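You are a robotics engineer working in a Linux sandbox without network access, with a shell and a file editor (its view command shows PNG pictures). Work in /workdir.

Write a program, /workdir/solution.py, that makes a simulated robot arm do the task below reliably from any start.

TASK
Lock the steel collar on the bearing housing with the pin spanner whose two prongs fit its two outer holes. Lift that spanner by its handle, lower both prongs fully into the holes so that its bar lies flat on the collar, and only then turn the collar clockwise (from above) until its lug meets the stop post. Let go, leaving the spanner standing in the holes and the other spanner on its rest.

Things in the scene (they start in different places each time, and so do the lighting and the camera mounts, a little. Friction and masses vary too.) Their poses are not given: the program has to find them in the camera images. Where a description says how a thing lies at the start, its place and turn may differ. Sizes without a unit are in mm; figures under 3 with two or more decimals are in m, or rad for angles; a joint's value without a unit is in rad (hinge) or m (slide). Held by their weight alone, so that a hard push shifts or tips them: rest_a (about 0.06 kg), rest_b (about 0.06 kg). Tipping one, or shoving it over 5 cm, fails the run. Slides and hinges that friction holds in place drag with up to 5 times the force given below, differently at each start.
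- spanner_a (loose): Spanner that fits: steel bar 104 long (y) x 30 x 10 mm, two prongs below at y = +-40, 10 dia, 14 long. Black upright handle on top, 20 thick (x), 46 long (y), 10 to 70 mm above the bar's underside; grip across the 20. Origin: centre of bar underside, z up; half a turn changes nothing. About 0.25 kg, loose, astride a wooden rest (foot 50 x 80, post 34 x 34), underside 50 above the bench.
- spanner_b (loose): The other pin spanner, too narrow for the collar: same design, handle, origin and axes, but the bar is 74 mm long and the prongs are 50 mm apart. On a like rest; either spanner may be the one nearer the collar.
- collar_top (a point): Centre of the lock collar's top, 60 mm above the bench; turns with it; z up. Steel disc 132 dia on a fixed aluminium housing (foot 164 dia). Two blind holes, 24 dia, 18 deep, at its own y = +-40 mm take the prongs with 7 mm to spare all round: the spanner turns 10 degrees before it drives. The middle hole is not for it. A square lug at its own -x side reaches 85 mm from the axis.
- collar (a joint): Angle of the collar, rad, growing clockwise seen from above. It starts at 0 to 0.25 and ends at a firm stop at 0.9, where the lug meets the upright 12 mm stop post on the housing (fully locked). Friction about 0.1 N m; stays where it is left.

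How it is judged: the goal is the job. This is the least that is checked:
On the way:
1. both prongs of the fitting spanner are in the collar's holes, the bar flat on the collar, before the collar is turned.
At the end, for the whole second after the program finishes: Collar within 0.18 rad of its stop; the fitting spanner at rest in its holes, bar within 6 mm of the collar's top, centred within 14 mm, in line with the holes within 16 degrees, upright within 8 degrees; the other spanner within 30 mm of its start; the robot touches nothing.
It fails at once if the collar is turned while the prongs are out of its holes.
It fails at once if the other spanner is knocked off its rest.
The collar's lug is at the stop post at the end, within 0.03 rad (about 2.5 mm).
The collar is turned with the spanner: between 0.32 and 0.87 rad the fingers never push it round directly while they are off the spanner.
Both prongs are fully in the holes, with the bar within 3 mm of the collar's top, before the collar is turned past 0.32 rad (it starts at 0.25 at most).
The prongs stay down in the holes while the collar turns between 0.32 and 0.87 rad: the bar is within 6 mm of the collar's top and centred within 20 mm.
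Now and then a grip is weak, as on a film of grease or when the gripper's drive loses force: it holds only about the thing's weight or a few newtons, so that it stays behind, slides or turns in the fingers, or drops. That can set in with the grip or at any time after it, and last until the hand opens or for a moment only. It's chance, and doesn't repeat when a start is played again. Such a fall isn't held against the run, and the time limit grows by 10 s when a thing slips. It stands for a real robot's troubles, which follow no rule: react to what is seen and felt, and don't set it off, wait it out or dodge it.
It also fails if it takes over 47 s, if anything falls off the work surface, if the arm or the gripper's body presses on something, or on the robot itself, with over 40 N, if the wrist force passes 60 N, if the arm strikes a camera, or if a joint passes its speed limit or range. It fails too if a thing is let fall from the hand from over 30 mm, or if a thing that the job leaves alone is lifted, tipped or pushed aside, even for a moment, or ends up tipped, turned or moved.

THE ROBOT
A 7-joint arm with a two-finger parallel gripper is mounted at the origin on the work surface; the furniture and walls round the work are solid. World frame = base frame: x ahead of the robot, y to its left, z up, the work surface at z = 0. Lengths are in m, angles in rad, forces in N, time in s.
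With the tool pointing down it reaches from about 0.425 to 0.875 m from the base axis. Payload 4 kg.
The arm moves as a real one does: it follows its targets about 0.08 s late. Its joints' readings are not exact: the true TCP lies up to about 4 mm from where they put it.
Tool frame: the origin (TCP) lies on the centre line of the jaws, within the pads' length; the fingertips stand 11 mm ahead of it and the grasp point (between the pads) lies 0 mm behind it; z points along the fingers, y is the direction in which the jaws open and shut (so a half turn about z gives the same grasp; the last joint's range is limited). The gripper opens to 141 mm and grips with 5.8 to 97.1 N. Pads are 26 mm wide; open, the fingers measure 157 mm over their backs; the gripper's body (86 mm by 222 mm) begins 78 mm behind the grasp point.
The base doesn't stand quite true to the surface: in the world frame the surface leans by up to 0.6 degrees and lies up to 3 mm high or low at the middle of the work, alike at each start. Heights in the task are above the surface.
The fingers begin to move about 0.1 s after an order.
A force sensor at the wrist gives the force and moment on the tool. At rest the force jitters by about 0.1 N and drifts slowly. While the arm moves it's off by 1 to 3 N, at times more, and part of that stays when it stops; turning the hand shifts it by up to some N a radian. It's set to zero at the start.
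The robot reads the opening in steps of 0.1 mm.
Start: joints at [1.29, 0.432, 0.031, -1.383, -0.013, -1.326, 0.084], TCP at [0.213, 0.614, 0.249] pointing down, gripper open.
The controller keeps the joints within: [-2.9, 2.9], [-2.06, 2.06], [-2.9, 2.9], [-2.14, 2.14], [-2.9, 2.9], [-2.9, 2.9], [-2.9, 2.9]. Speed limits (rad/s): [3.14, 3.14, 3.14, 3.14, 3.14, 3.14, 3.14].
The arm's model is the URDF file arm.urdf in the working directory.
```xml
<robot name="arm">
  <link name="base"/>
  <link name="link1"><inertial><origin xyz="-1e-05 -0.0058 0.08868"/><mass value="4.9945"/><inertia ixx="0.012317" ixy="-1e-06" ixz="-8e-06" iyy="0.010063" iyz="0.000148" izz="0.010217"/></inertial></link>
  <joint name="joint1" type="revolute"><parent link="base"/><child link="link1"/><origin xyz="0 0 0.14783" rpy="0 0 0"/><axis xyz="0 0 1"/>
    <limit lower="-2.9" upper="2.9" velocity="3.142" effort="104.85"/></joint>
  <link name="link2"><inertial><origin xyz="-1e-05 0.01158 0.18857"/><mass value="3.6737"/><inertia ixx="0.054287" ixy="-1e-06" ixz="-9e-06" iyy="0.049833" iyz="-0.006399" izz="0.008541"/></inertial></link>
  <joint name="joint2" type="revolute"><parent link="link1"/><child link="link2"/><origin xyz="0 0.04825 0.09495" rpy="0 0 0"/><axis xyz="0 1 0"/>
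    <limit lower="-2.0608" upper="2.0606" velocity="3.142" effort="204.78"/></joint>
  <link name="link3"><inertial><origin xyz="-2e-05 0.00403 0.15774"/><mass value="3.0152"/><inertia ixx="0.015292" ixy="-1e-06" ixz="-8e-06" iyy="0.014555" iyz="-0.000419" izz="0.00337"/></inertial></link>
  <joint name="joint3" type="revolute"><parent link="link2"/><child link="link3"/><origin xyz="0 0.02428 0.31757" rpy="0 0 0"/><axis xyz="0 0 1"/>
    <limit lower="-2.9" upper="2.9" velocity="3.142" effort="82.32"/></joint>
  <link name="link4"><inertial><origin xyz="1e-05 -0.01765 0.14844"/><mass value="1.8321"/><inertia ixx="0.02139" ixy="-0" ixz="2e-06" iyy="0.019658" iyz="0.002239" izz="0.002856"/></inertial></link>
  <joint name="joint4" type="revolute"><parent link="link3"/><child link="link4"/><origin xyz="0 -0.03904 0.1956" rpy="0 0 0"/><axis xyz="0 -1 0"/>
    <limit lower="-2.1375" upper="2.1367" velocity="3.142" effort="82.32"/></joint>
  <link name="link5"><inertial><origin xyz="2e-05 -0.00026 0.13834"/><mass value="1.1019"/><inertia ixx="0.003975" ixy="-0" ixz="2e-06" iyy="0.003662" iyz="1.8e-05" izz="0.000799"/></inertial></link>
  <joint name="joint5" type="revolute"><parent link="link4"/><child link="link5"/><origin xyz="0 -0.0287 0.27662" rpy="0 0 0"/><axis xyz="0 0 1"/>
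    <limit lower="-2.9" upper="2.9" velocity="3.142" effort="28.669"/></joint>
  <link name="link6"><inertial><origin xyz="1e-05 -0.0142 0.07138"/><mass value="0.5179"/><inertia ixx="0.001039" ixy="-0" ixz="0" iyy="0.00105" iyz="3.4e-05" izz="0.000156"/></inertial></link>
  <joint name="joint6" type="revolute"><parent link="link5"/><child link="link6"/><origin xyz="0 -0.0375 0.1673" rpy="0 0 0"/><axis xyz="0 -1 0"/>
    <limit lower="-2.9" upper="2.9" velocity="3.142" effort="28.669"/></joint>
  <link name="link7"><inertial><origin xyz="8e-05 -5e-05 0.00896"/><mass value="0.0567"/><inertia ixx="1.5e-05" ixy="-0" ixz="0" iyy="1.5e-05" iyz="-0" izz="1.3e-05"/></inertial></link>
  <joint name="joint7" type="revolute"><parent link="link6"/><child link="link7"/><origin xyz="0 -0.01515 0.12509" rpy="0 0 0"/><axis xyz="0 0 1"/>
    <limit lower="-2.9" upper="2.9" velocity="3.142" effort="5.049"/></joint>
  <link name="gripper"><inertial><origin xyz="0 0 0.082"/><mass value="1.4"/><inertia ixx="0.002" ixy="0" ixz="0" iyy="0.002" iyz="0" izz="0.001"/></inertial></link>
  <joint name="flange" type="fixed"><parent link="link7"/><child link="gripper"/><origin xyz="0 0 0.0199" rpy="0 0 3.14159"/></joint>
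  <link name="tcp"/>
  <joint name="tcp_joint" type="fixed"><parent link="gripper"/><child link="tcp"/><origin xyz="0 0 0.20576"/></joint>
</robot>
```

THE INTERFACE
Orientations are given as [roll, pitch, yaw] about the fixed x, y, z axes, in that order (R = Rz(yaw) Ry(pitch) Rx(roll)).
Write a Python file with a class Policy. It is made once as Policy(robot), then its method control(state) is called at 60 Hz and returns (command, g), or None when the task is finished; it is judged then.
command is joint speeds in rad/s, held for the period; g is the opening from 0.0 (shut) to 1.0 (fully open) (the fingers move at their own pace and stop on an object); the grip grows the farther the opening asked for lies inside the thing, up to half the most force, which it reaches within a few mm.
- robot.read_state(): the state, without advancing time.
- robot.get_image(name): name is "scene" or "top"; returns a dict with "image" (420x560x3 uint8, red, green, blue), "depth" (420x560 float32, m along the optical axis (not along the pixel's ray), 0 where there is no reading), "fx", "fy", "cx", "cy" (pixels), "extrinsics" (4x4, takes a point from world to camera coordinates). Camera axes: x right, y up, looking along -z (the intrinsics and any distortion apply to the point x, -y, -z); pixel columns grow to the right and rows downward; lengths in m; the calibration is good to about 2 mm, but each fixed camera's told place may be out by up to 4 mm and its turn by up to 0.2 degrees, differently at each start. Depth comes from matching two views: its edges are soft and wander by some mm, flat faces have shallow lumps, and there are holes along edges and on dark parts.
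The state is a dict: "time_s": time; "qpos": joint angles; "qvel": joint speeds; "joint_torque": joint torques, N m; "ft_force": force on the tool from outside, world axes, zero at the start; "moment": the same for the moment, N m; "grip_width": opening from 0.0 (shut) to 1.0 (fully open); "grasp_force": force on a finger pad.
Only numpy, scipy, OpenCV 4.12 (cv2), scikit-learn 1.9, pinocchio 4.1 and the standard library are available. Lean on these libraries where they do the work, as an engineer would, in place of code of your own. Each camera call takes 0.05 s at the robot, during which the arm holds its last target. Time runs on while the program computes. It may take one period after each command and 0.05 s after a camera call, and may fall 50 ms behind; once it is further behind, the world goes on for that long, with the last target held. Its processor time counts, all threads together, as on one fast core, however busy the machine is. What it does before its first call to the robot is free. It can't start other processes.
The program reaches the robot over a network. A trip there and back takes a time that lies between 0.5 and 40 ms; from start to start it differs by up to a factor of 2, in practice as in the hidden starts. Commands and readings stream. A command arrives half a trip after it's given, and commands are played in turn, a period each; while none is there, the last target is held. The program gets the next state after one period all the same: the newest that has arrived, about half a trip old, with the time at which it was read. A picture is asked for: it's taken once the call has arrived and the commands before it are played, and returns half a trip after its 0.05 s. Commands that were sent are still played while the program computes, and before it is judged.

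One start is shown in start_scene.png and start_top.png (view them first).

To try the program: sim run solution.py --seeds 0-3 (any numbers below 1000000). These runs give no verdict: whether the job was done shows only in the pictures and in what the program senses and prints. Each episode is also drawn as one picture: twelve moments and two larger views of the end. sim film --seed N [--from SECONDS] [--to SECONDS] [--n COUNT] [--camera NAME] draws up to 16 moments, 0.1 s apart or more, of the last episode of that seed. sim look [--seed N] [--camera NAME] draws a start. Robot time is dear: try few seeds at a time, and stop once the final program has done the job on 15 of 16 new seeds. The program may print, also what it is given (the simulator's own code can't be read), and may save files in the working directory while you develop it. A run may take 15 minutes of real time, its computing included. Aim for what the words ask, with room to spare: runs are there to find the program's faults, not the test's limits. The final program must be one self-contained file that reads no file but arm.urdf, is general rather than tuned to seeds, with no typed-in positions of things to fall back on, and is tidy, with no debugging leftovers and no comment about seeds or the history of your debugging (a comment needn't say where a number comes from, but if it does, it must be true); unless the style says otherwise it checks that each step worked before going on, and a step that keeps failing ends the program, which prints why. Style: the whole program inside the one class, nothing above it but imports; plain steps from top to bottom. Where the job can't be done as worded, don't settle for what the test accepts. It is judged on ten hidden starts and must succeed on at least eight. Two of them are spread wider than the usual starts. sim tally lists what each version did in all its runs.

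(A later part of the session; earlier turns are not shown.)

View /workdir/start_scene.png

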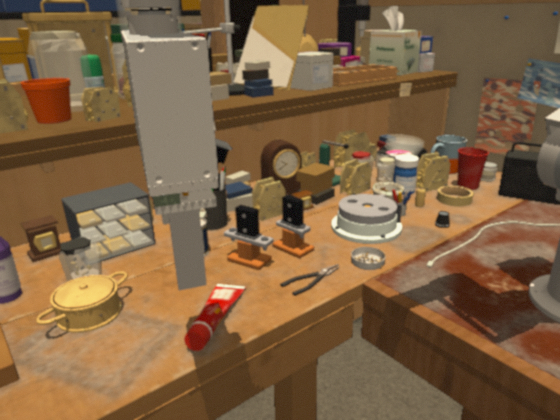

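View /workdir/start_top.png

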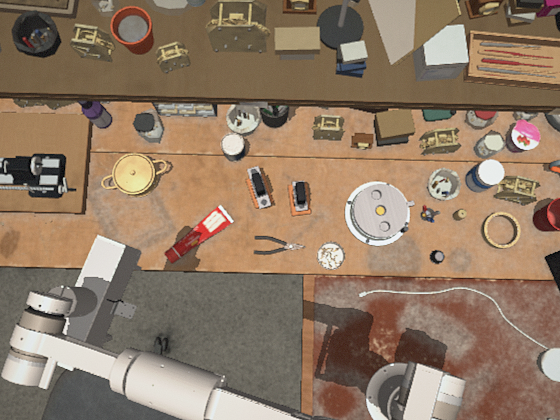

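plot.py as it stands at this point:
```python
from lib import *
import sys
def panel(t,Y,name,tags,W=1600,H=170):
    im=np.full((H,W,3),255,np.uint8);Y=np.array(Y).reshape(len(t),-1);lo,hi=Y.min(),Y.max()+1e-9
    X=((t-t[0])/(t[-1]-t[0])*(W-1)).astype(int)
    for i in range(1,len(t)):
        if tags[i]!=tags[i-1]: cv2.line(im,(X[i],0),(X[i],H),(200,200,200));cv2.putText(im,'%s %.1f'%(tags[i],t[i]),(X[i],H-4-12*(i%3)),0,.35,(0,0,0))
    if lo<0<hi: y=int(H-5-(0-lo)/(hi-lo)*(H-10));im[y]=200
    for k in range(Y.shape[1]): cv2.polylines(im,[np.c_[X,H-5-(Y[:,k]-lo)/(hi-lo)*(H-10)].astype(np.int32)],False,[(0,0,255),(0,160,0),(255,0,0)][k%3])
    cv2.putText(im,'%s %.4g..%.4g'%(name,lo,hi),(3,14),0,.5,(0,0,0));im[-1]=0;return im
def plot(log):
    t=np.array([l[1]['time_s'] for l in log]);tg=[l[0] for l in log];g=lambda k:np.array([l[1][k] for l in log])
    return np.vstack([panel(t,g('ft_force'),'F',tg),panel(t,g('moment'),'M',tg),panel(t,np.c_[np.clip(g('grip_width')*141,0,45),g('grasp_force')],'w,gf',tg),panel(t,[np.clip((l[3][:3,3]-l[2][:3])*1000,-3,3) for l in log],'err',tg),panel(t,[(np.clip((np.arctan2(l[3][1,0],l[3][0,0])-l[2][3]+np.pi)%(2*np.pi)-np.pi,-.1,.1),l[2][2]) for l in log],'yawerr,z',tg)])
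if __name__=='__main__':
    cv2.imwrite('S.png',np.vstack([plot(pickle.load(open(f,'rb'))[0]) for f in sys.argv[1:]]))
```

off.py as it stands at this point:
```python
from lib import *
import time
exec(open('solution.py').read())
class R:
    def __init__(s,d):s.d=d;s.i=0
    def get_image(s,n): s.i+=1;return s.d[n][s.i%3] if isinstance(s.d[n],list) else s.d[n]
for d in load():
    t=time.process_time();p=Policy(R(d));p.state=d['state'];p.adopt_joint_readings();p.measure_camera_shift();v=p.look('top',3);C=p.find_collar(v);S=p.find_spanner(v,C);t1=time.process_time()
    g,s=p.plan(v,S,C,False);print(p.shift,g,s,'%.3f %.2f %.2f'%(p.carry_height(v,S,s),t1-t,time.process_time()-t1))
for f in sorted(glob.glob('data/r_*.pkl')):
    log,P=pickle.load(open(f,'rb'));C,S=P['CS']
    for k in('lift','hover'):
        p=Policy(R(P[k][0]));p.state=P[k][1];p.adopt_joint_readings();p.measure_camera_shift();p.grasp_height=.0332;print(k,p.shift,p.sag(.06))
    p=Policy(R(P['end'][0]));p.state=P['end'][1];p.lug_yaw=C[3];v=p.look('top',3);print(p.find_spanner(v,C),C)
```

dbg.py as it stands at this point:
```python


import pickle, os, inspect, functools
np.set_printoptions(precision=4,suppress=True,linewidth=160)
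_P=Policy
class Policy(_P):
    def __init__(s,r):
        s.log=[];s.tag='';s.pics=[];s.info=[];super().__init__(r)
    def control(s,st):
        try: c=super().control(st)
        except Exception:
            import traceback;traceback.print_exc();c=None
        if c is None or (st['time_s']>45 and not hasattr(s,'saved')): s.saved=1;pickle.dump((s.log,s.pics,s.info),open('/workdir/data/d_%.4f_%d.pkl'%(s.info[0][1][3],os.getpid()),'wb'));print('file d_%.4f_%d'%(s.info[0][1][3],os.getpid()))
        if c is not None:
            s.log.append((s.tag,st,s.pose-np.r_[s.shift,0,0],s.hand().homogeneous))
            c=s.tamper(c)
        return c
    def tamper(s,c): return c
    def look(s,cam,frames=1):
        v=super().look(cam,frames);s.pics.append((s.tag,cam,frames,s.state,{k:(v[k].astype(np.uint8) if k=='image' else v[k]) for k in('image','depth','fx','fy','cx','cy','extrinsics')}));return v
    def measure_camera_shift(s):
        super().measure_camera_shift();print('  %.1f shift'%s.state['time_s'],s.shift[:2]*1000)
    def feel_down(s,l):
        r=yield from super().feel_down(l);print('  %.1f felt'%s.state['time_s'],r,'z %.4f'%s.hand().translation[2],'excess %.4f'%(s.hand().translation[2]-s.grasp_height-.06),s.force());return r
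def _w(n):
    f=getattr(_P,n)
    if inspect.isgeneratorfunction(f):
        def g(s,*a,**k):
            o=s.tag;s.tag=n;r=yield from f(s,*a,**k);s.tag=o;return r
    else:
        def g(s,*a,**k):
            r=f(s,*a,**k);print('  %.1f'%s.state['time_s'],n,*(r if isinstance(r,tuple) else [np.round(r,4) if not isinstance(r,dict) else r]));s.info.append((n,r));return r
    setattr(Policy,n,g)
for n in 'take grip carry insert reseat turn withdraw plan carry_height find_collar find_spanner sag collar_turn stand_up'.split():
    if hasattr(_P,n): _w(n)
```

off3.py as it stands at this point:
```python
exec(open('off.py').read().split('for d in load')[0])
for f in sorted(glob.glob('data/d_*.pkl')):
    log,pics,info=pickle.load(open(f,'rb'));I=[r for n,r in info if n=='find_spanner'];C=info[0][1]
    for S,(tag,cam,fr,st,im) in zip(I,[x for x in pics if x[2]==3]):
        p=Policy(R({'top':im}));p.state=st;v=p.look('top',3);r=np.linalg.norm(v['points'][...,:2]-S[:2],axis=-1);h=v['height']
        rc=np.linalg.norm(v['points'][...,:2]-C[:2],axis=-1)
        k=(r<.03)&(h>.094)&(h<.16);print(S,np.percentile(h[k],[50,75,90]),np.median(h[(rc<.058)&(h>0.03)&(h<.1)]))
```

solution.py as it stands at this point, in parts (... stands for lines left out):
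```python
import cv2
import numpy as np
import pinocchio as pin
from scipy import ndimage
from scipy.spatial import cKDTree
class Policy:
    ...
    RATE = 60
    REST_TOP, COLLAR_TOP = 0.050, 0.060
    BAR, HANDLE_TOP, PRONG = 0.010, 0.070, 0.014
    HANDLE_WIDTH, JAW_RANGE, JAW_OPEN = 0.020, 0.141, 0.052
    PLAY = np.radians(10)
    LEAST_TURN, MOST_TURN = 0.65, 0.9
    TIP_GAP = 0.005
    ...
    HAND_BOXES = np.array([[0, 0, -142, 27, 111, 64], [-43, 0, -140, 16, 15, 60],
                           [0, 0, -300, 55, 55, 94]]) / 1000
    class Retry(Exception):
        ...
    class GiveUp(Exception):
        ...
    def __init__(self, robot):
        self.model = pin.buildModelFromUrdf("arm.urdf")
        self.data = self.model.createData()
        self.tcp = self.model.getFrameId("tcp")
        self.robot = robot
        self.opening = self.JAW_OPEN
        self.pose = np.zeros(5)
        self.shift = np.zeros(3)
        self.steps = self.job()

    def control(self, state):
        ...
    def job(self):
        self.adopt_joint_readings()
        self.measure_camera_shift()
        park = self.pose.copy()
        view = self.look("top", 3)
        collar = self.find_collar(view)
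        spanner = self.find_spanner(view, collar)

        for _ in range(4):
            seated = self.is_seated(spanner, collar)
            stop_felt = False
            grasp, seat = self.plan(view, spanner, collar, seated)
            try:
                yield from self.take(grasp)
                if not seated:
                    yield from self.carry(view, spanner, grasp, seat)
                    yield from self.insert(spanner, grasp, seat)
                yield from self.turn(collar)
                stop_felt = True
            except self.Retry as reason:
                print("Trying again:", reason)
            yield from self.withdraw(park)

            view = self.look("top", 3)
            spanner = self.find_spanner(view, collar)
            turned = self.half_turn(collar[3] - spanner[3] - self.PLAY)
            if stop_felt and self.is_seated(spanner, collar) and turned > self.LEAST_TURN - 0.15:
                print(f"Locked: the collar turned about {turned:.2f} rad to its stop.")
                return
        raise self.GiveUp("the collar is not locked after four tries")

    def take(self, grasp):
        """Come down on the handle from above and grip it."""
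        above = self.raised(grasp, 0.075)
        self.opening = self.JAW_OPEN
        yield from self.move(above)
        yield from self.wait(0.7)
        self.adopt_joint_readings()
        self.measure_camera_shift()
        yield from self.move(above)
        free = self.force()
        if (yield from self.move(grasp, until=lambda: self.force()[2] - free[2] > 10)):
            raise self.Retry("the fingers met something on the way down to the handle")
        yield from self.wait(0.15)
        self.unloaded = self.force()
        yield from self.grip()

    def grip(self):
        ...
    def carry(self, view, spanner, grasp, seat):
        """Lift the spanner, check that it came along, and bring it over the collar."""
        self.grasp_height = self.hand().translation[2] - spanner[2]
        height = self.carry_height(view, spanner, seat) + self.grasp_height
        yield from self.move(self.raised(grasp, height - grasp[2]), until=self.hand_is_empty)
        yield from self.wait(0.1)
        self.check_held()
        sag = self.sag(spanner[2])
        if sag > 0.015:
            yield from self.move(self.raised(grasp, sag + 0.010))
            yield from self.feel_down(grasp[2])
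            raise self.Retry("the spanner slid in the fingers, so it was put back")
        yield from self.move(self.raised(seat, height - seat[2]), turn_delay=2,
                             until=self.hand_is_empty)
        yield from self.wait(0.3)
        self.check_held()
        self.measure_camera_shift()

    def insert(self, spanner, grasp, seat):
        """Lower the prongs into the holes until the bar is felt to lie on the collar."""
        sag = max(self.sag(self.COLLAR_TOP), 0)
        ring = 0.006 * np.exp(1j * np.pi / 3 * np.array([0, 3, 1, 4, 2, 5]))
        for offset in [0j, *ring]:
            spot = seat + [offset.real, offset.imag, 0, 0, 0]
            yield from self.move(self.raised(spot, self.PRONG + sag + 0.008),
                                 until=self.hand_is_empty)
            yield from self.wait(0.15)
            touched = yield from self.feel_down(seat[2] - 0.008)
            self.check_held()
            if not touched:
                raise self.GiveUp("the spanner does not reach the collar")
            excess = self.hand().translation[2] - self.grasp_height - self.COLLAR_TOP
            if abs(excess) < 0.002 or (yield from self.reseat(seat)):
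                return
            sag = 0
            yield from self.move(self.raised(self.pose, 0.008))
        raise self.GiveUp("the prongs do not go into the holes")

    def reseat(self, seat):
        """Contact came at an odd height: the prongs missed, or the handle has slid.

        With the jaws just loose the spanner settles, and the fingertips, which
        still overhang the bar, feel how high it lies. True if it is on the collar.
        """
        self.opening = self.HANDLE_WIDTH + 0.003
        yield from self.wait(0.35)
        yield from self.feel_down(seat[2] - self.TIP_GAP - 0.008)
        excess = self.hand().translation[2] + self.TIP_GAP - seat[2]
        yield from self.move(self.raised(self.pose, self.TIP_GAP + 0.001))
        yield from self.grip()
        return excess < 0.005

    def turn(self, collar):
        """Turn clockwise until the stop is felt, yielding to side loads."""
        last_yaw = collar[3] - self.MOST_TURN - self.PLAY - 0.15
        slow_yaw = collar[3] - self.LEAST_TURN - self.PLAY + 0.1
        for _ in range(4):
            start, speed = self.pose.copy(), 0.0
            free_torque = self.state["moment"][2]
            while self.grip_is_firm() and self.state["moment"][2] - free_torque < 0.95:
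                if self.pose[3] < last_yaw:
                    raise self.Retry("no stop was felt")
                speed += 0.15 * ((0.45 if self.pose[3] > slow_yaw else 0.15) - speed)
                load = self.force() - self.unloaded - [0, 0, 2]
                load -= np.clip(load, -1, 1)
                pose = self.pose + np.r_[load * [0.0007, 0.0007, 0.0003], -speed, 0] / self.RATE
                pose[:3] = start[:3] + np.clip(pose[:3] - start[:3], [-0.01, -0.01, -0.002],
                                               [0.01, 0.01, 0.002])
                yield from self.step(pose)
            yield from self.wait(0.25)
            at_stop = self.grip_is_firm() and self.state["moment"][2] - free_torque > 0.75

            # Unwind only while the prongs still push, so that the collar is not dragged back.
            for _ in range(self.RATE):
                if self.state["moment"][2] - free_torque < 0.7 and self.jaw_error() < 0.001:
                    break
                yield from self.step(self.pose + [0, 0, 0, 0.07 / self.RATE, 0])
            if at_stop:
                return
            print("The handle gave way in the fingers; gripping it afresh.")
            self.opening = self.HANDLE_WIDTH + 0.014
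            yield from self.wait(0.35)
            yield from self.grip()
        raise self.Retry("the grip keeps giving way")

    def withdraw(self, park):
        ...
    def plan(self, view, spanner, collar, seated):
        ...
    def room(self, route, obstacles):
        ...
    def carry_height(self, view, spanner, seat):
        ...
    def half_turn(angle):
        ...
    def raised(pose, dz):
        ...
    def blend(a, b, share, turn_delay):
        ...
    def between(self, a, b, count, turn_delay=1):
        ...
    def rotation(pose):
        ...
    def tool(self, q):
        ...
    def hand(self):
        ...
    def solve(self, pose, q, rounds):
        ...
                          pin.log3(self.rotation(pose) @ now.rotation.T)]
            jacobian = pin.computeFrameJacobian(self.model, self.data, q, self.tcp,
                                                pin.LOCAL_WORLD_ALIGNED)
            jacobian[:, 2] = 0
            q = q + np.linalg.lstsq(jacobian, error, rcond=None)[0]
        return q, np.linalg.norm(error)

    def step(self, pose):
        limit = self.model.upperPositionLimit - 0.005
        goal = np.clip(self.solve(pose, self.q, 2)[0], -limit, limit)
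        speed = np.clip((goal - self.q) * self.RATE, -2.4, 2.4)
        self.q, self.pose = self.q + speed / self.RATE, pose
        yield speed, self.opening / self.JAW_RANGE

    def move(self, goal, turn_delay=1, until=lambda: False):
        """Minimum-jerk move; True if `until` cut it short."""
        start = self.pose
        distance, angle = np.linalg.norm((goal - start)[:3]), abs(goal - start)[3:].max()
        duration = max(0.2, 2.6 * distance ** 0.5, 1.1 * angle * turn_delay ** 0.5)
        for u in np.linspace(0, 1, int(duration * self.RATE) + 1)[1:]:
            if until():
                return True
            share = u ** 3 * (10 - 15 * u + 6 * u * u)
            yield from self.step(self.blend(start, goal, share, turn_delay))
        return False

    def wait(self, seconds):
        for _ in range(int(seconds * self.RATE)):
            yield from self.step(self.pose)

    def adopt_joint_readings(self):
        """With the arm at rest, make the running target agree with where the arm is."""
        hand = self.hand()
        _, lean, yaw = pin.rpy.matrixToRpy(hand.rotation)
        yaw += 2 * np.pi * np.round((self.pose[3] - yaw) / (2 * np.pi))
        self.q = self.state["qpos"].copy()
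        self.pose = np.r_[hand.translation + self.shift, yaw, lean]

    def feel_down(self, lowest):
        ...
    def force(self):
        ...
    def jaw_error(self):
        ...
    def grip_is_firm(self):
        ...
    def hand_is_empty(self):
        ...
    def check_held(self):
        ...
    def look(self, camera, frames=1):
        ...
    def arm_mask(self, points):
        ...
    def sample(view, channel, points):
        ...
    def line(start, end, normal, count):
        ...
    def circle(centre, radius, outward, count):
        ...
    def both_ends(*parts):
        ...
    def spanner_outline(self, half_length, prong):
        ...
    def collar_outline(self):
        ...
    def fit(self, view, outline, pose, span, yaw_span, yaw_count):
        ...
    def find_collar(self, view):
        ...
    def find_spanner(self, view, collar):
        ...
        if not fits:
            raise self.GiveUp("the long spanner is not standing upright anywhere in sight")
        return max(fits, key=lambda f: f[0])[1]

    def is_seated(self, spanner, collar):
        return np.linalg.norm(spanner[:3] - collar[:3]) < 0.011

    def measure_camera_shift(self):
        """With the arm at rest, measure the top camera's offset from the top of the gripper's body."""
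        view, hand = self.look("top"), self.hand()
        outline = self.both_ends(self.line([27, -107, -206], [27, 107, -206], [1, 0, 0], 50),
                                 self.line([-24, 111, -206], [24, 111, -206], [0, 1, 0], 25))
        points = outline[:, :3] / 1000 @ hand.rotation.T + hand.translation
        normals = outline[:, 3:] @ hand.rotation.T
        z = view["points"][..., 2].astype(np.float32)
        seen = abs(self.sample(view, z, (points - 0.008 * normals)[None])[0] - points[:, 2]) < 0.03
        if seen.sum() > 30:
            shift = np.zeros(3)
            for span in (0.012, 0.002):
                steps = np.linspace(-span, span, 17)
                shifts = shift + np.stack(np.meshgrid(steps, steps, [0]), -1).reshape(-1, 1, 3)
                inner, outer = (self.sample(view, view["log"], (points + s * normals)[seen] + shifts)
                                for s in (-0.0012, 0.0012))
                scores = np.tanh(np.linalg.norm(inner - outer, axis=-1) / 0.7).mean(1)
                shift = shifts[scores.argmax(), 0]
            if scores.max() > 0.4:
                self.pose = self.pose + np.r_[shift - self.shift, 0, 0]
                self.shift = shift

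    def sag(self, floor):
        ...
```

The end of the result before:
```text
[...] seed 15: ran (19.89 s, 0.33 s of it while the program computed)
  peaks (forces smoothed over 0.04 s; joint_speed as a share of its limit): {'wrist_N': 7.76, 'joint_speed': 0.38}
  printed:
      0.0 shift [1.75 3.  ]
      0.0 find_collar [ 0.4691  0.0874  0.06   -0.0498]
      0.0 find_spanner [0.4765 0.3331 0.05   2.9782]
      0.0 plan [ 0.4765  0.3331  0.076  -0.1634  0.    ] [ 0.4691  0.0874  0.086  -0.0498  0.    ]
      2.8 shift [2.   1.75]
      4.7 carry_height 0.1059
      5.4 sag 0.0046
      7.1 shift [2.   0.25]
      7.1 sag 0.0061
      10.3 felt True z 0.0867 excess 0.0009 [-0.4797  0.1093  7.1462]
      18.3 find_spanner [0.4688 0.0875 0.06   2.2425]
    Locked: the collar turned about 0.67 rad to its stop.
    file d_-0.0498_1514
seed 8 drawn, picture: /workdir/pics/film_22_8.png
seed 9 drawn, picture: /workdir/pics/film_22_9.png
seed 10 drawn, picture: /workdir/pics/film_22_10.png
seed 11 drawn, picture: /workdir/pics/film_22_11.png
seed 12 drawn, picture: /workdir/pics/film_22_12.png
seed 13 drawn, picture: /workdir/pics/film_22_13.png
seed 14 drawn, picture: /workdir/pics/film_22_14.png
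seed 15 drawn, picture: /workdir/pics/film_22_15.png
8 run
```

```bash
cd /workdir; python3 plot.py data/d_0.4458* data/d_-0.0498*; cat > off4.py <<'E'
exec(open('off.py').read().split('for d in load')[0])
log,pics,info=pickle.load(open(glob.glob('data/d_0.4458*')[0],'rb'));T=[]
for tag,cam,fr,st,c in pics:
    if tag in('take','carry','insert'):
        p=Policy(R({cam:c}));p.state=st;H=p.hand();u=proj(c,H.translation+[0,0,.2*(cam=='top')]);s=3.5
        t=cv2.warpAffine(c['image'],np.array([[s,0,250-s*u[0]],[0,s,250-s*u[1]]]),(500,500),flags=cv2.INTER_CUBIC)[...,::-1].copy()
        if cam=='top':
            p.measure_camera_shift();print(p.shift,st['qvel'])
            E=p.both_ends(p.line([27, -107, -206], [27, 107, -206], [1, 0, 0], 50),p.line([-24, 111, -206], [24, 111, -206], [0, 1, 0], 25))
            for w in proj(c,E[:,:3]/1000@H.rotation.T+H.translation+p.shift): cv2.circle(t,tuple(np.round((w-u)*s+250).astype(int)),1,(0,255,0),-1)
        T.append(t)
cv2.imwrite('T.png',np.vstack([np.hstack(T[:2]),np.hstack(T[2:4])]))
E
python3 off4.py
```

View /workdir/T.png

View /workdir/S.png

```text
[ 0.0015 -0.0032  0.    ] [ 0.0022 -0.0004 -0.0027  0.0003  0.0023  0.0015  0.0001]
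[0.0012 0.0035 0.    ] [-0.0085 -0.0005 -0.012  -0.0051 -0.0077 -0.0027  0.003 ]
```

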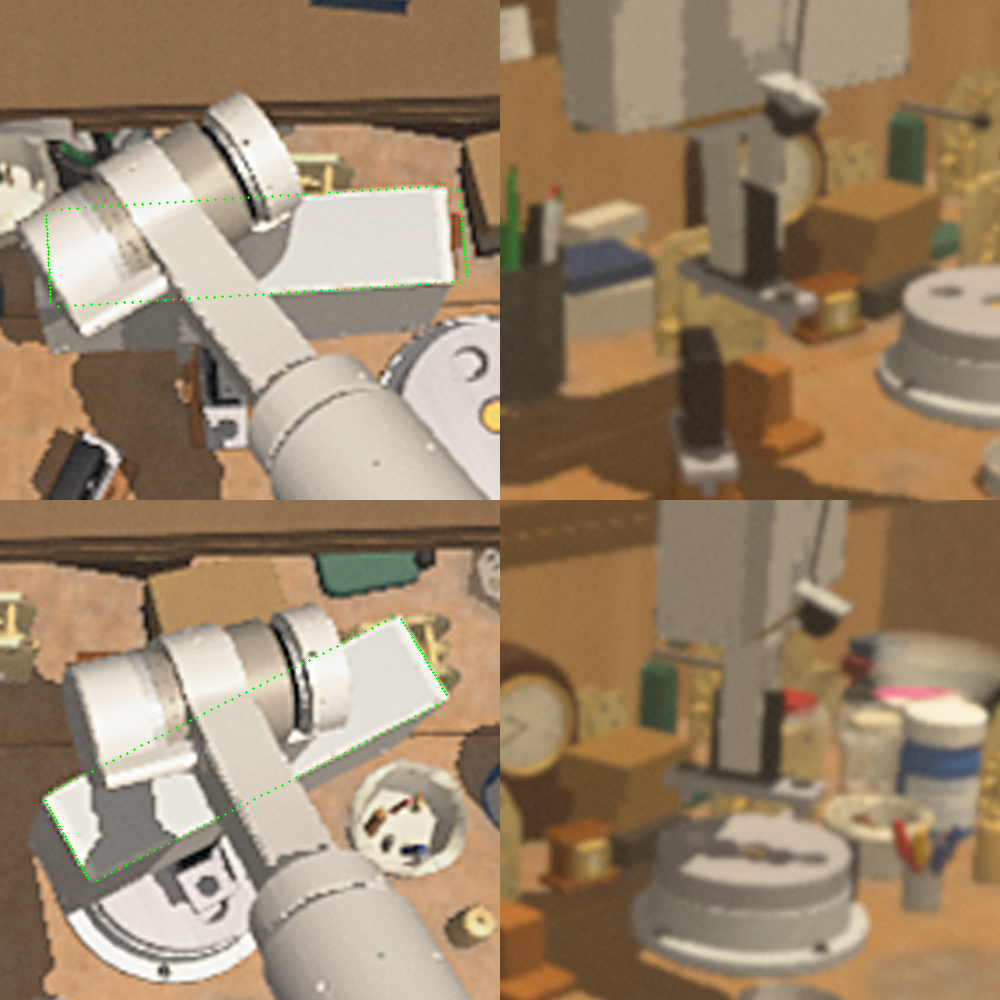

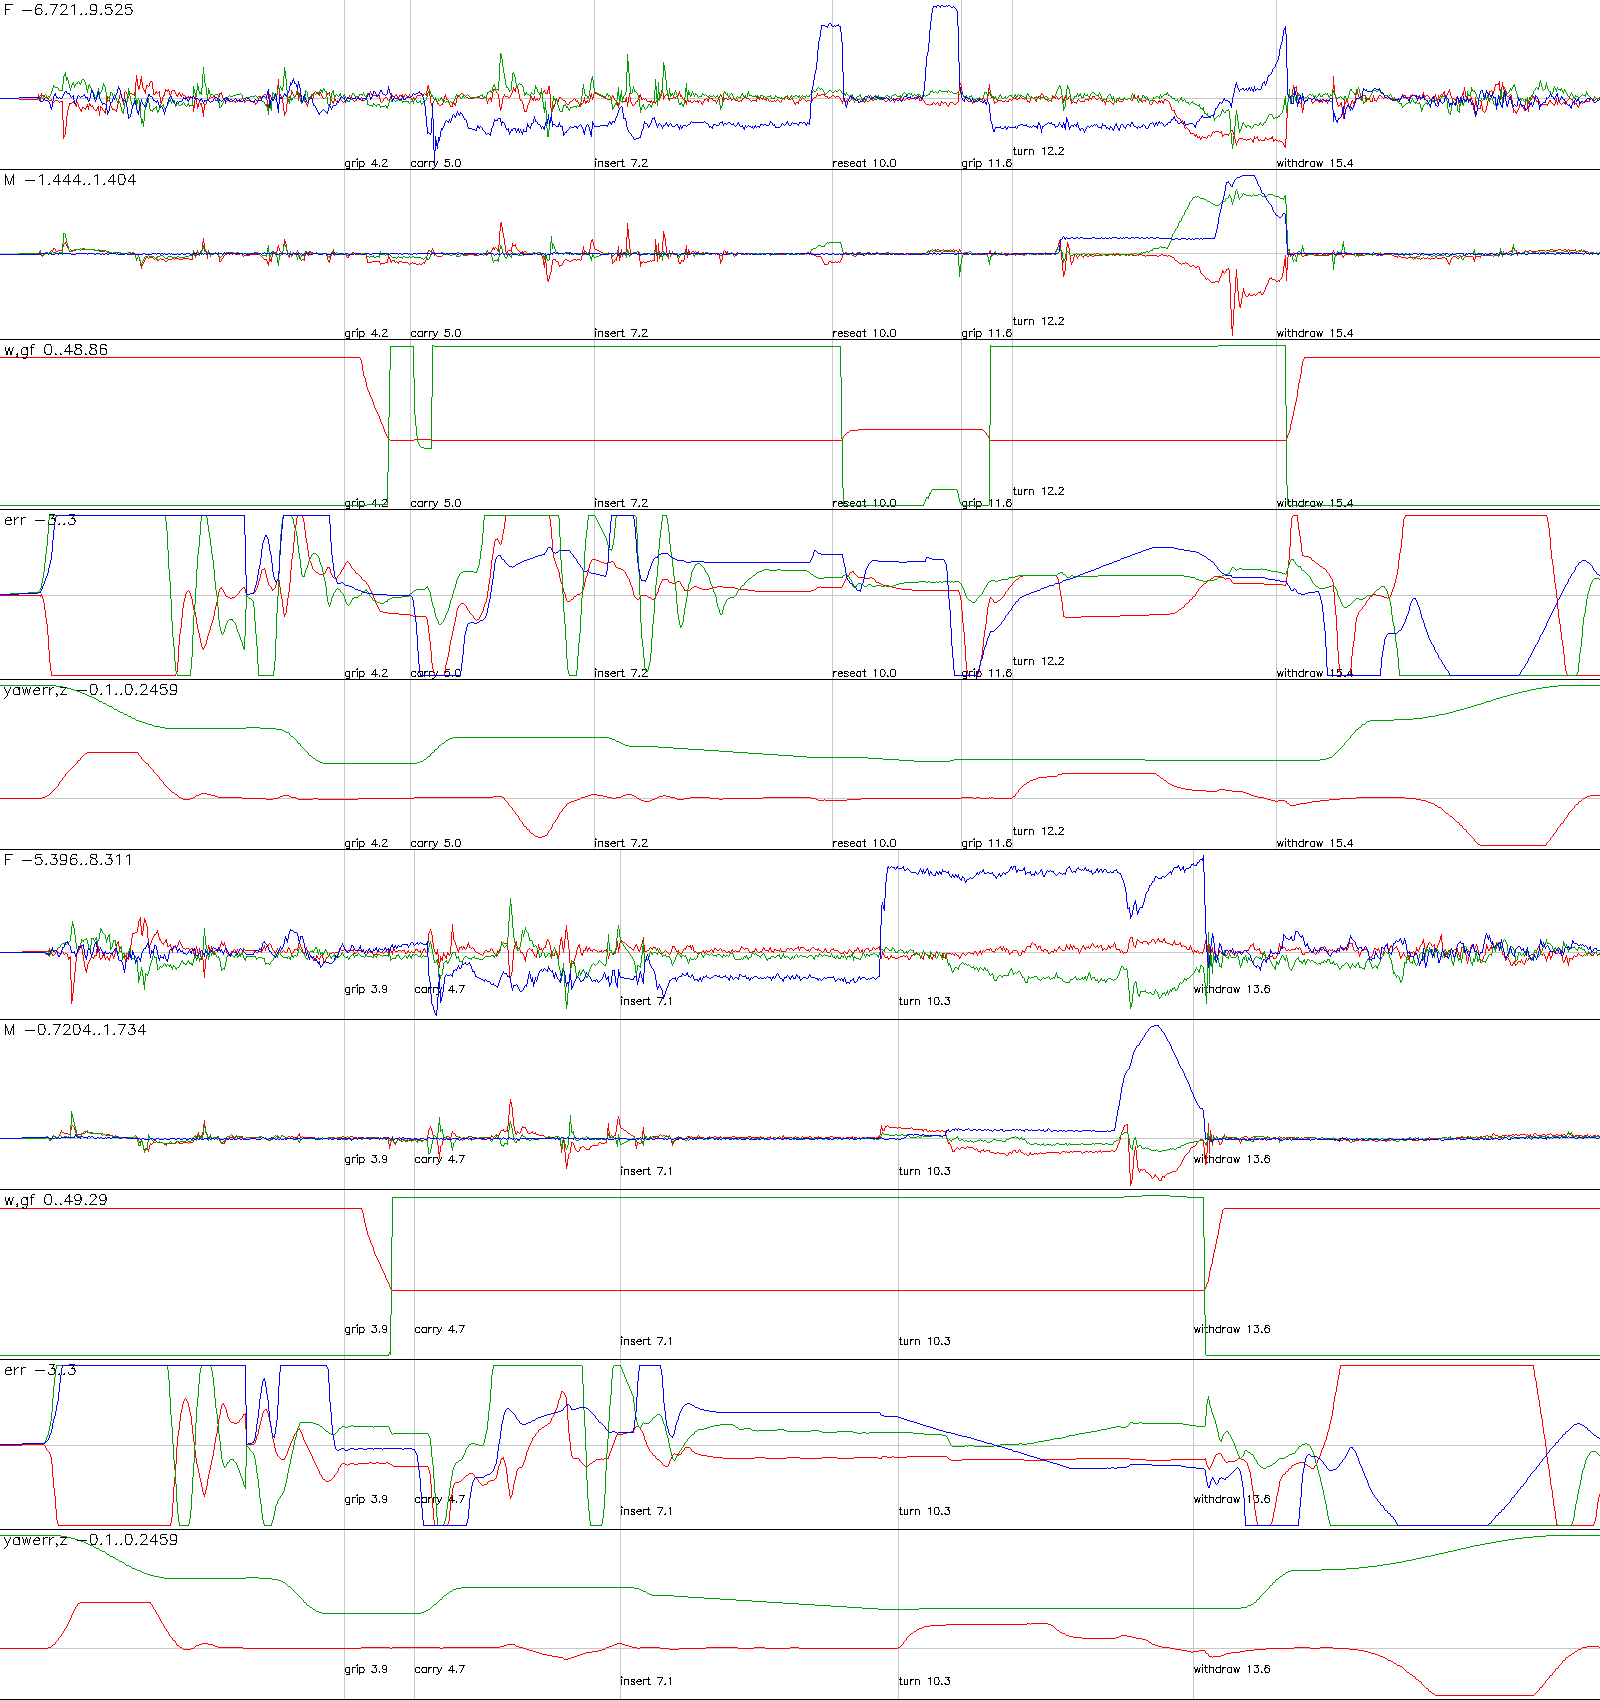

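```bash
cd /workdir; python3 - <<'E'
s=open('solution.py').read()
def rep(a,b):
    global s
    assert s.count(a)==1,a
    s=s.replace(a,b)
rep('''        self.adopt_joint_readings()
        self.measure_camera_shift()
        park''','''        self.adopt_joints(self.state["qpos"])
        self.measure_camera_shift(0.012)
        park''')
rep('''        yield from self.wait(0.7)
        self.adopt_joint_readings()
''','''        yield from self.wait(0.3)
        readings = []
        for command in self.wait(0.45):
            readings.append(self.state["qpos"])
            yield command
        self.adopt_joints(np.mean(readings, axis=0))
''')
rep('''    def adopt_joint_readings(self):
        """With the arm at rest, make the running target agree with where the arm is."""
        hand = self.hand()''','''    def adopt_joints(self, q):
        """Make the running target agree with the joint angles at which the arm rests."""
        hand = self.tool(q)''')
rep('self.q = self.state["qpos"].copy()','self.q = np.array(q)')
rep('def measure_camera_shift(self):','def measure_camera_shift(self, search=0.004):')
rep('''            shift = np.zeros(3)
            for span in (0.012, 0.002):''','''            shift = self.shift
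            for span in (search, search / 6):''')
rep('''                scores = np.tanh(np.linalg.norm(inner - outer, axis=-1) / 0.7).mean(1)
''','''                grey = np.exp(-(np.ptp(inner, axis=-1) / 0.4) ** 2)
                scores = (grey * np.tanh(np.linalg.norm(inner - outer, axis=-1) / 0.7)).mean(1)
''')
rep("if scores.max() > 0.4:","if scores.max() > 0.3:")
rep("max(0.2, 2.6 * distance ** 0.5, 1.1 * angle * turn_delay ** 0.5)","max(0.3 + 2.5 * distance ** 0.5, 1.15 * angle * turn_delay ** 0.5)")
rep('''        yield from self.move(self.raised(grasp, height - grasp[2]), until=self.hand_is_empty)
        yield from self.wait(0.1)
        self.check_held()
        sag = self.sag(spanner[2])
        if sag > 0.015:
            yield from self.move(self.raised(grasp, sag + 0.010))
            yield from self.feel_down(grasp[2])
            raise self.Retry("the spanner slid in the fingers, so it was put back")
''','''        weak = yield from self.move(self.raised(grasp, height - grasp[2]),
                                    until=lambda: not self.grip_is_firm())
        yield from self.wait(0.1)
        self.check_held()
        sag = max(self.sag(spanner[2]), 0)
        if weak or sag > 0.015:
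            yield from self.move(self.raised(grasp, min(sag + 0.010, self.pose[2] - grasp[2])))
            yield from self.feel_down(grasp[2] - 0.002)
            raise self.Retry("the grip was weak, so the spanner was put back")
''')
rep('''        yield from self.move(self.raised(self.pose, self.TIP_GAP + 0.001))
        yield from self.grip()
''','''        yield from self.move(self.raised(self.pose, self.TIP_GAP + 0.001))
        yield from self.wait(0.2)
        yield from self.grip()
''')
rep('''            start, speed = self.pose.copy(), 0.0
''','''            if self.force()[2] - self.unloaded[2] < 2:
                yield from self.feel_down(self.pose[2] - 0.005)
            start, speed = self.pose, 0.0
''')
rep('''    def step(self, pose):
''','''    def step(self, pose):
        if np.linalg.norm(self.force()) > 40:
            raise self.GiveUp("the hand is pressing hard on something")
''')
rep("def insert(self, spanner, grasp, seat)","def insert(self, seat)")
rep("self.insert(spanner, grasp, seat)","self.insert(seat)")
open('solution.py','w').write(s)
s=open('dbg.py').read()
s=s.replace("measure_camera_shift(s):","measure_camera_shift(s,*a):").replace("super().measure_camera_shift()","super().measure_camera_shift(*a)")
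open('dbg.py','w').write(s)
E
sed -i "s/p.adopt_joint_readings();p.measure_camera_shift()/p.adopt_joints(p.state['qpos']);p.measure_camera_shift(.012)/" off.py
cat > off5.py <<'E'
exec(open('off.py').read().split('for d in load')[0])
for f in sorted(glob.glob('data/d_*.pkl')):
    log,pics,info=pickle.load(open(f,'rb'));p=Policy(None);o=[]
    for tag,cam,fr,st,c in pics:
        if cam=='top' and fr==1:
            p.robot=R({cam:c});p.state=st;p.measure_camera_shift(.004 if o else .012);o.append(np.round(p.shift[:2]*1000,1))
    print(f,*o)
E
python3 off5.py
cat solution.py dbg.py > dev.py; cat dev.py - > t_drop.py <<'E'
def tamper(s,c):
    if s.tag=='carry' and not hasattr(s,'t0'):
        S=[r for n,r in s.info if n=='find_spanner'][0]
        if np.linalg.norm(s.pose[:2]-S[:2])>.045: s.t0=s.state['time_s']
    if hasattr(s,'t0') and s.state['time_s']<s.t0+.2: return c[0],.2
    return c
Policy.tamper=tamper
E
cat dev.py - > t_miss.py <<'E'
_plan=Policy.plan
def plan(s,*a):
    g,t=_plan(s,*a);return g,t+[0.003,0.0095,0,0,0]
Policy.plan=plan
E
sim run t_drop.py --seeds 6; sim run t_miss.py --seeds 9
```

```text
data/d_-0.0498_1514.pkl [2. 3.] [2.1 1.7] [2.1 0.4]
data/d_0.0141_1495.pkl [2.5 3. ] [2.1 1.7] [0.7 0.5]
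data/d_0.0234_1466.pkl [3.2 1.2] [ 2.6 -0.2] [ 1.8 -0. ]
data/d_0.1103_1498.pkl [3.8 1.7] [ 4.1 -0.3] [ 3.4 -0.7]
data/d_0.1143_1469.pkl [-2.2 -0.2] [-2.3 -1.3] [-2.9 -1.8]
data/d_0.2482_1319.pkl [2.2 0.5] [ 1.7 -0.7] [ 0.2 -0.5] [2.5 0.3]
data/d_0.2510_1318.pkl [2.  0.5] [ 3.2 -0.5] [ 2.6 -0.8] [1.5 0.7]
data/d_0.3382_1321.pkl [1.7 0.3] [ 3.5 -1.9] [ 3.5 -2.6] [1.7 0.3]
data/d_0.4180_1465.pkl [8.2 2.5] [7.8 0.6] [ 6.9 -0.1]
data/d_0.4458_1511.pkl [0.5 5.3] [1.3 0.8] [1.3 3.4]
data/d_0.5876_1463.pkl [2.5 0.3] [ 1.9 -2.4] [ 1.4 -2.3]
seed 6: ran (12.96 s, 0.17 s of it while the program computed)
  peaks (forces smoothed over 0.04 s; joint_speed as a share of its limit): {'wrist_N': 6.86, 'joint_speed': 0.46}
  printed:
      0.0 shift [1.75 0.25]
      0.0 find_collar [0.4529 0.0288 0.06   0.3382]
      0.0 find_spanner [0.5046 0.2565 0.05   2.8425]
      0.0 plan [ 0.5046  0.2565  0.076  -0.2991  0.    ] [0.4529 0.0288 0.086  0.3382 0.    ]
      3.2 shift [ 3.4167 -1.8333]
      5.6 carry_height 0.1039
      6.6 sag -0.0037
    Trying again: the spanner slipped out of the fingers
    Giving up: the long spanner is not standing upright anywhere in sight
    file d_0.3382_1649
seed 6 drawn, picture: /workdir/pics/film_23_6.png
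1 run
seed 9: ran (20.52 s, 0.23 s of it while the program computed)
  peaks (forces smoothed over 0.04 s; joint_speed as a share of its limit): {'wrist_N': 11.04, 'joint_speed': 0.32}
  printed:
      0.0 shift [8.25 2.5 ]
      0.0 find_collar [0.4901 0.0439 0.06   0.418 ]
      0.0 find_spanner [ 0.4425  0.2031  0.05   -2.6682]
      0.0 plan [0.4425 0.2031 0.076  0.4733 0.    ] [0.4901 0.0439 0.086  0.418  0.    ]
      3.2 shift [7.5  0.75]
      5.6 carry_height 0.1046
      6.6 sag 0.0006
      8.2 shift [ 7.0833 -0.1667]
      8.2 sag 0.0009
      11.3 felt True z 0.0871 excess 0.0010 [-5.9102 -2.2488  7.7529]
      19.0 find_spanner [0.4916 0.0439 0.06   2.6963]
    Locked: the collar turned about 0.69 rad to its stop.
    file d_0.4180_1669
seed 9 drawn, picture: /workdir/pics/film_24_9.png
1 run
```

View /workdir/pics/film_23_6.png

```bash
cd /workdir; python3 - <<'E'
s=open('solution.py').read()
a='''        seen = abs(self.sample(view, z, (points - 0.008 * normals)[None])[0] - points[:, 2]) < 0.03
'''
assert a in s
s=s.replace(a,'''        inside = points + self.shift - (search + 0.008) * normals
        seen = abs(self.sample(view, z, inside[None])[0] - points[:, 2]) < 0.03
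''')
open('solution.py','w').write(s)
E
python3 off5.py; cat solution.py dbg.py > dev.py; sed -n '/^def tamper(s,c):$/,$p' t_drop.py > drop.inc; cat dev.py drop.inc | sed 's/>.045: s.t0/>.08: s.t0/' > t_drop.py; sim run t_drop.py --seeds 10-13 | grep -v shift
```

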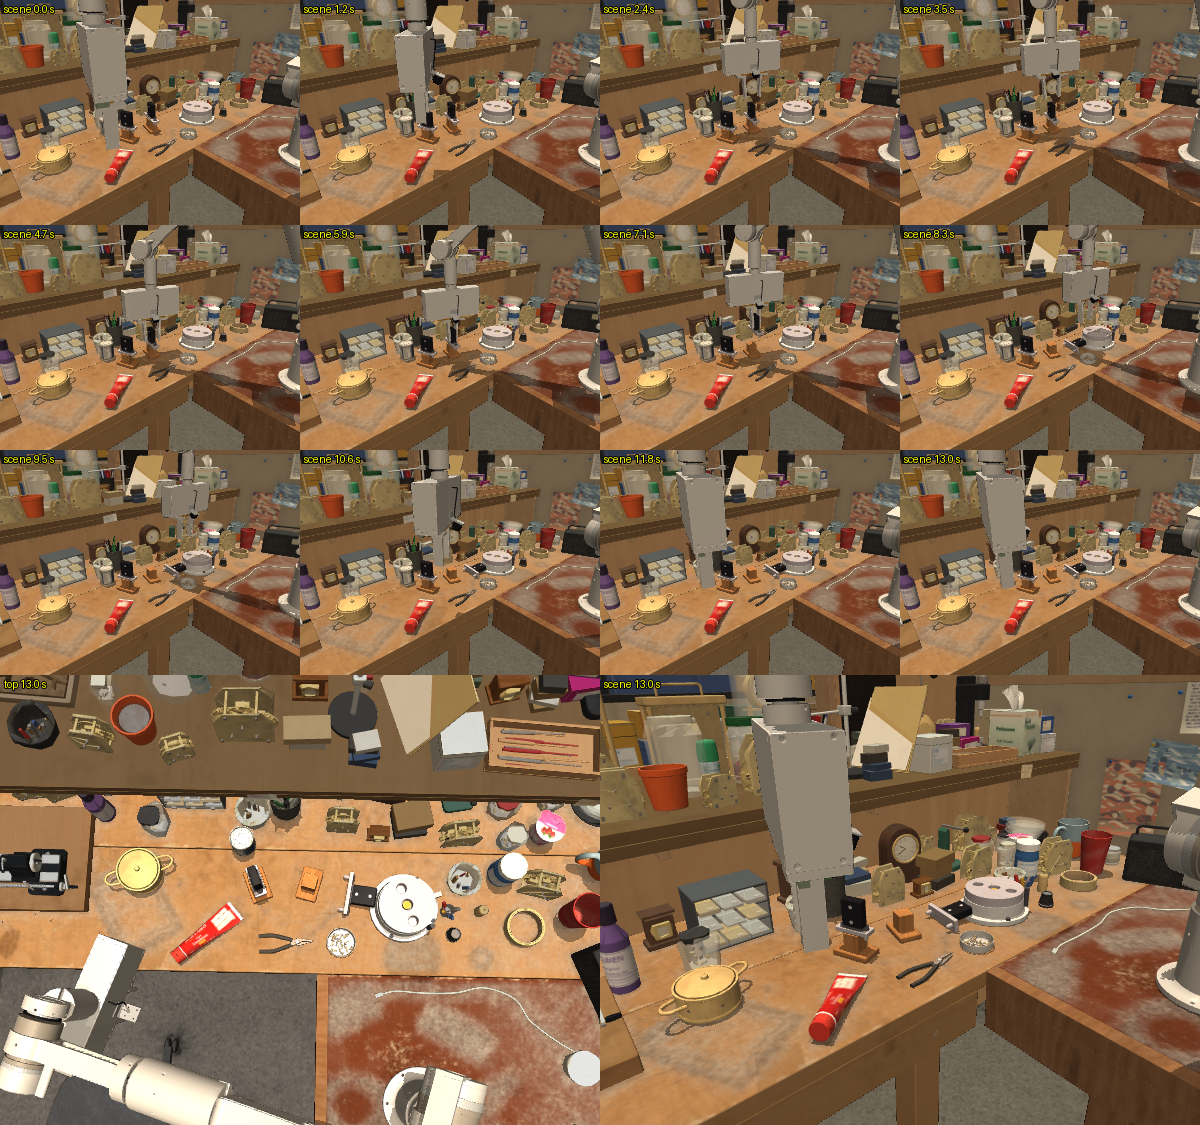

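```text
data/d_-0.0498_1514.pkl [1.7 3. ] [2.1 1.7] [2.1 0.4]
data/d_0.0141_1495.pkl [2.5 3. ] [2.1 1.7] [0.7 0.5]
data/d_0.0234_1466.pkl [3.2 1.2] [ 2.6 -0. ] [ 1.8 -0.1]
data/d_0.1103_1498.pkl [3.8 1.7] [ 3.9 -0.3] [ 3.4 -0.8]
data/d_0.1143_1469.pkl [-2.5 -0.2] [-2.5 -1.3] [-3.1 -1.8]
data/d_0.2482_1319.pkl [2.5 0.3] [ 1.6 -0.7] [ 0.2 -0.7] [2.5 0.3]
data/d_0.2510_1318.pkl [1.7 0.7] [ 3.2 -0.5] [ 2.7 -0.8] [1.5 0.8]
data/d_0.3382_1321.pkl [1.5 0.3] [ 3.5 -2. ] [ 3.4 -2.8] [1.7 0.3]
data/d_0.3382_1649.pkl [1.5 0.3] [ 3.6 -1.8]
data/d_0.4180_1465.pkl [8.2 2.5] [7.8 0.3] [ 7.1 -0.2]
data/d_0.4180_1669.pkl [8.2 2.5] [7.7 0.5] [ 7.1 -0.2]
data/d_0.4458_1511.pkl [0.  5.8] [1.2 4. ] [1.3 3.4]
data/d_0.5876_1463.pkl [2.5 0.3] [ 2.  -2.4] [ 1.2 -2.3]
seed 10: ran (12.93 s, 0.28 s of it while the program computed)
  peaks (forces smoothed over 0.04 s; joint_speed as a share of its limit): {'wrist_N': 3.91, 'joint_speed': 0.3}
  printed:
      0.0 find_collar [0.4681 0.0797 0.06   0.0234]
      0.0 find_spanner [0.5219 0.2975 0.05   3.0055]
      0.0 plan [ 0.5219  0.2975  0.076  -0.1361  0.    ] [0.4681 0.0797 0.086  0.0234 0.    ]
      5.6 carry_height 0.1582
      6.8 sag -0.0031
    Trying again: the spanner slipped out of the fingers
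    Giving up: the long spanner is not standing upright anywhere in sight
    file d_0.0234_1720
seed 11: ran (27.74 s, 0.33 s of it while the program computed)
  peaks (forces smoothed over 0.04 s; joint_speed as a share of its limit): {'wrist_N': 4.3, 'joint_speed': 0.59}
  printed:
      0.0 find_collar [0.4811 0.0401 0.06   0.1143]
      0.0 find_spanner [0.4641 0.2088 0.05   2.5222]
      0.0 plan [ 0.4641  0.2088  0.076  -0.6194  0.    ] [0.4811 0.0401 0.086  0.1143 0.    ]
      5.8 carry_height 0.1042
      6.7 sag -0.0014
    Trying again: the spanner slipped out of the fingers
      11.8 find_spanner [0.466  0.0905 0.05   1.91  ]
      11.8 plan [ 0.466   0.0905  0.076  -1.2316  0.    ] [0.4811 0.0401 0.086  0.1143 0.    ]
    Trying again: no firm grip on the handle
    Giving up: the long spanner is not standing upright anywhere in sight
    file d_0.1143_1722
seed 12: ran (13.57 s, 0.26 s of it while the program computed)
  peaks (forces smoothed over 0.04 s; joint_speed as a share of its limit): {'wrist_N': 4.49, 'joint_speed': 0.71}
  printed:
      0.0 find_collar [0.5041 0.0727 0.06   0.0141]
      0.0 find_spanner [0.4394 0.2717 0.05   2.3293]
      0.0 plan [ 0.4394  0.2717  0.076  -0.8123  0.    ] [0.5041 0.0727 0.086  0.0141 0.    ]
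      6.0 carry_height 0.1051
      7.0 sag 0.0019
    Trying again: the spanner slipped out of the fingers
    Giving up: the long spanner is not standing upright anywhere in sight
    file d_0.0141_1724
seed 13: ran (13.43 s, 0.19 s of it while the program computed)
  peaks (forces smoothed over 0.04 s; joint_speed as a share of its limit): {'wrist_N': 4.89, 'joint_speed': 0.58}
  printed:
      0.0 find_collar [0.4369 0.0777 0.06   0.1103]
      0.0 find_spanner [0.5035 0.2617 0.05   2.4013]
      0.0 plan [ 0.5035  0.2617  0.076  -0.7403  0.    ] [0.4369 0.0777 0.086  0.1103 0.    ]
      5.9 carry_height 0.1037
      6.9 sag -0.0041
    Trying again: the spanner slipped out of the fingers
    Giving up: the long spanner is not standing upright anywhere in sight
    file d_0.1103_1726
seed 10 drawn, picture: /workdir/pics/film_28_10.png
seed 11 drawn, picture: /workdir/pics/film_28_11.png
seed 12 drawn, picture: /workdir/pics/film_28_12.png
seed 13 drawn, picture: /workdir/pics/film_28_13.png
4 run
```

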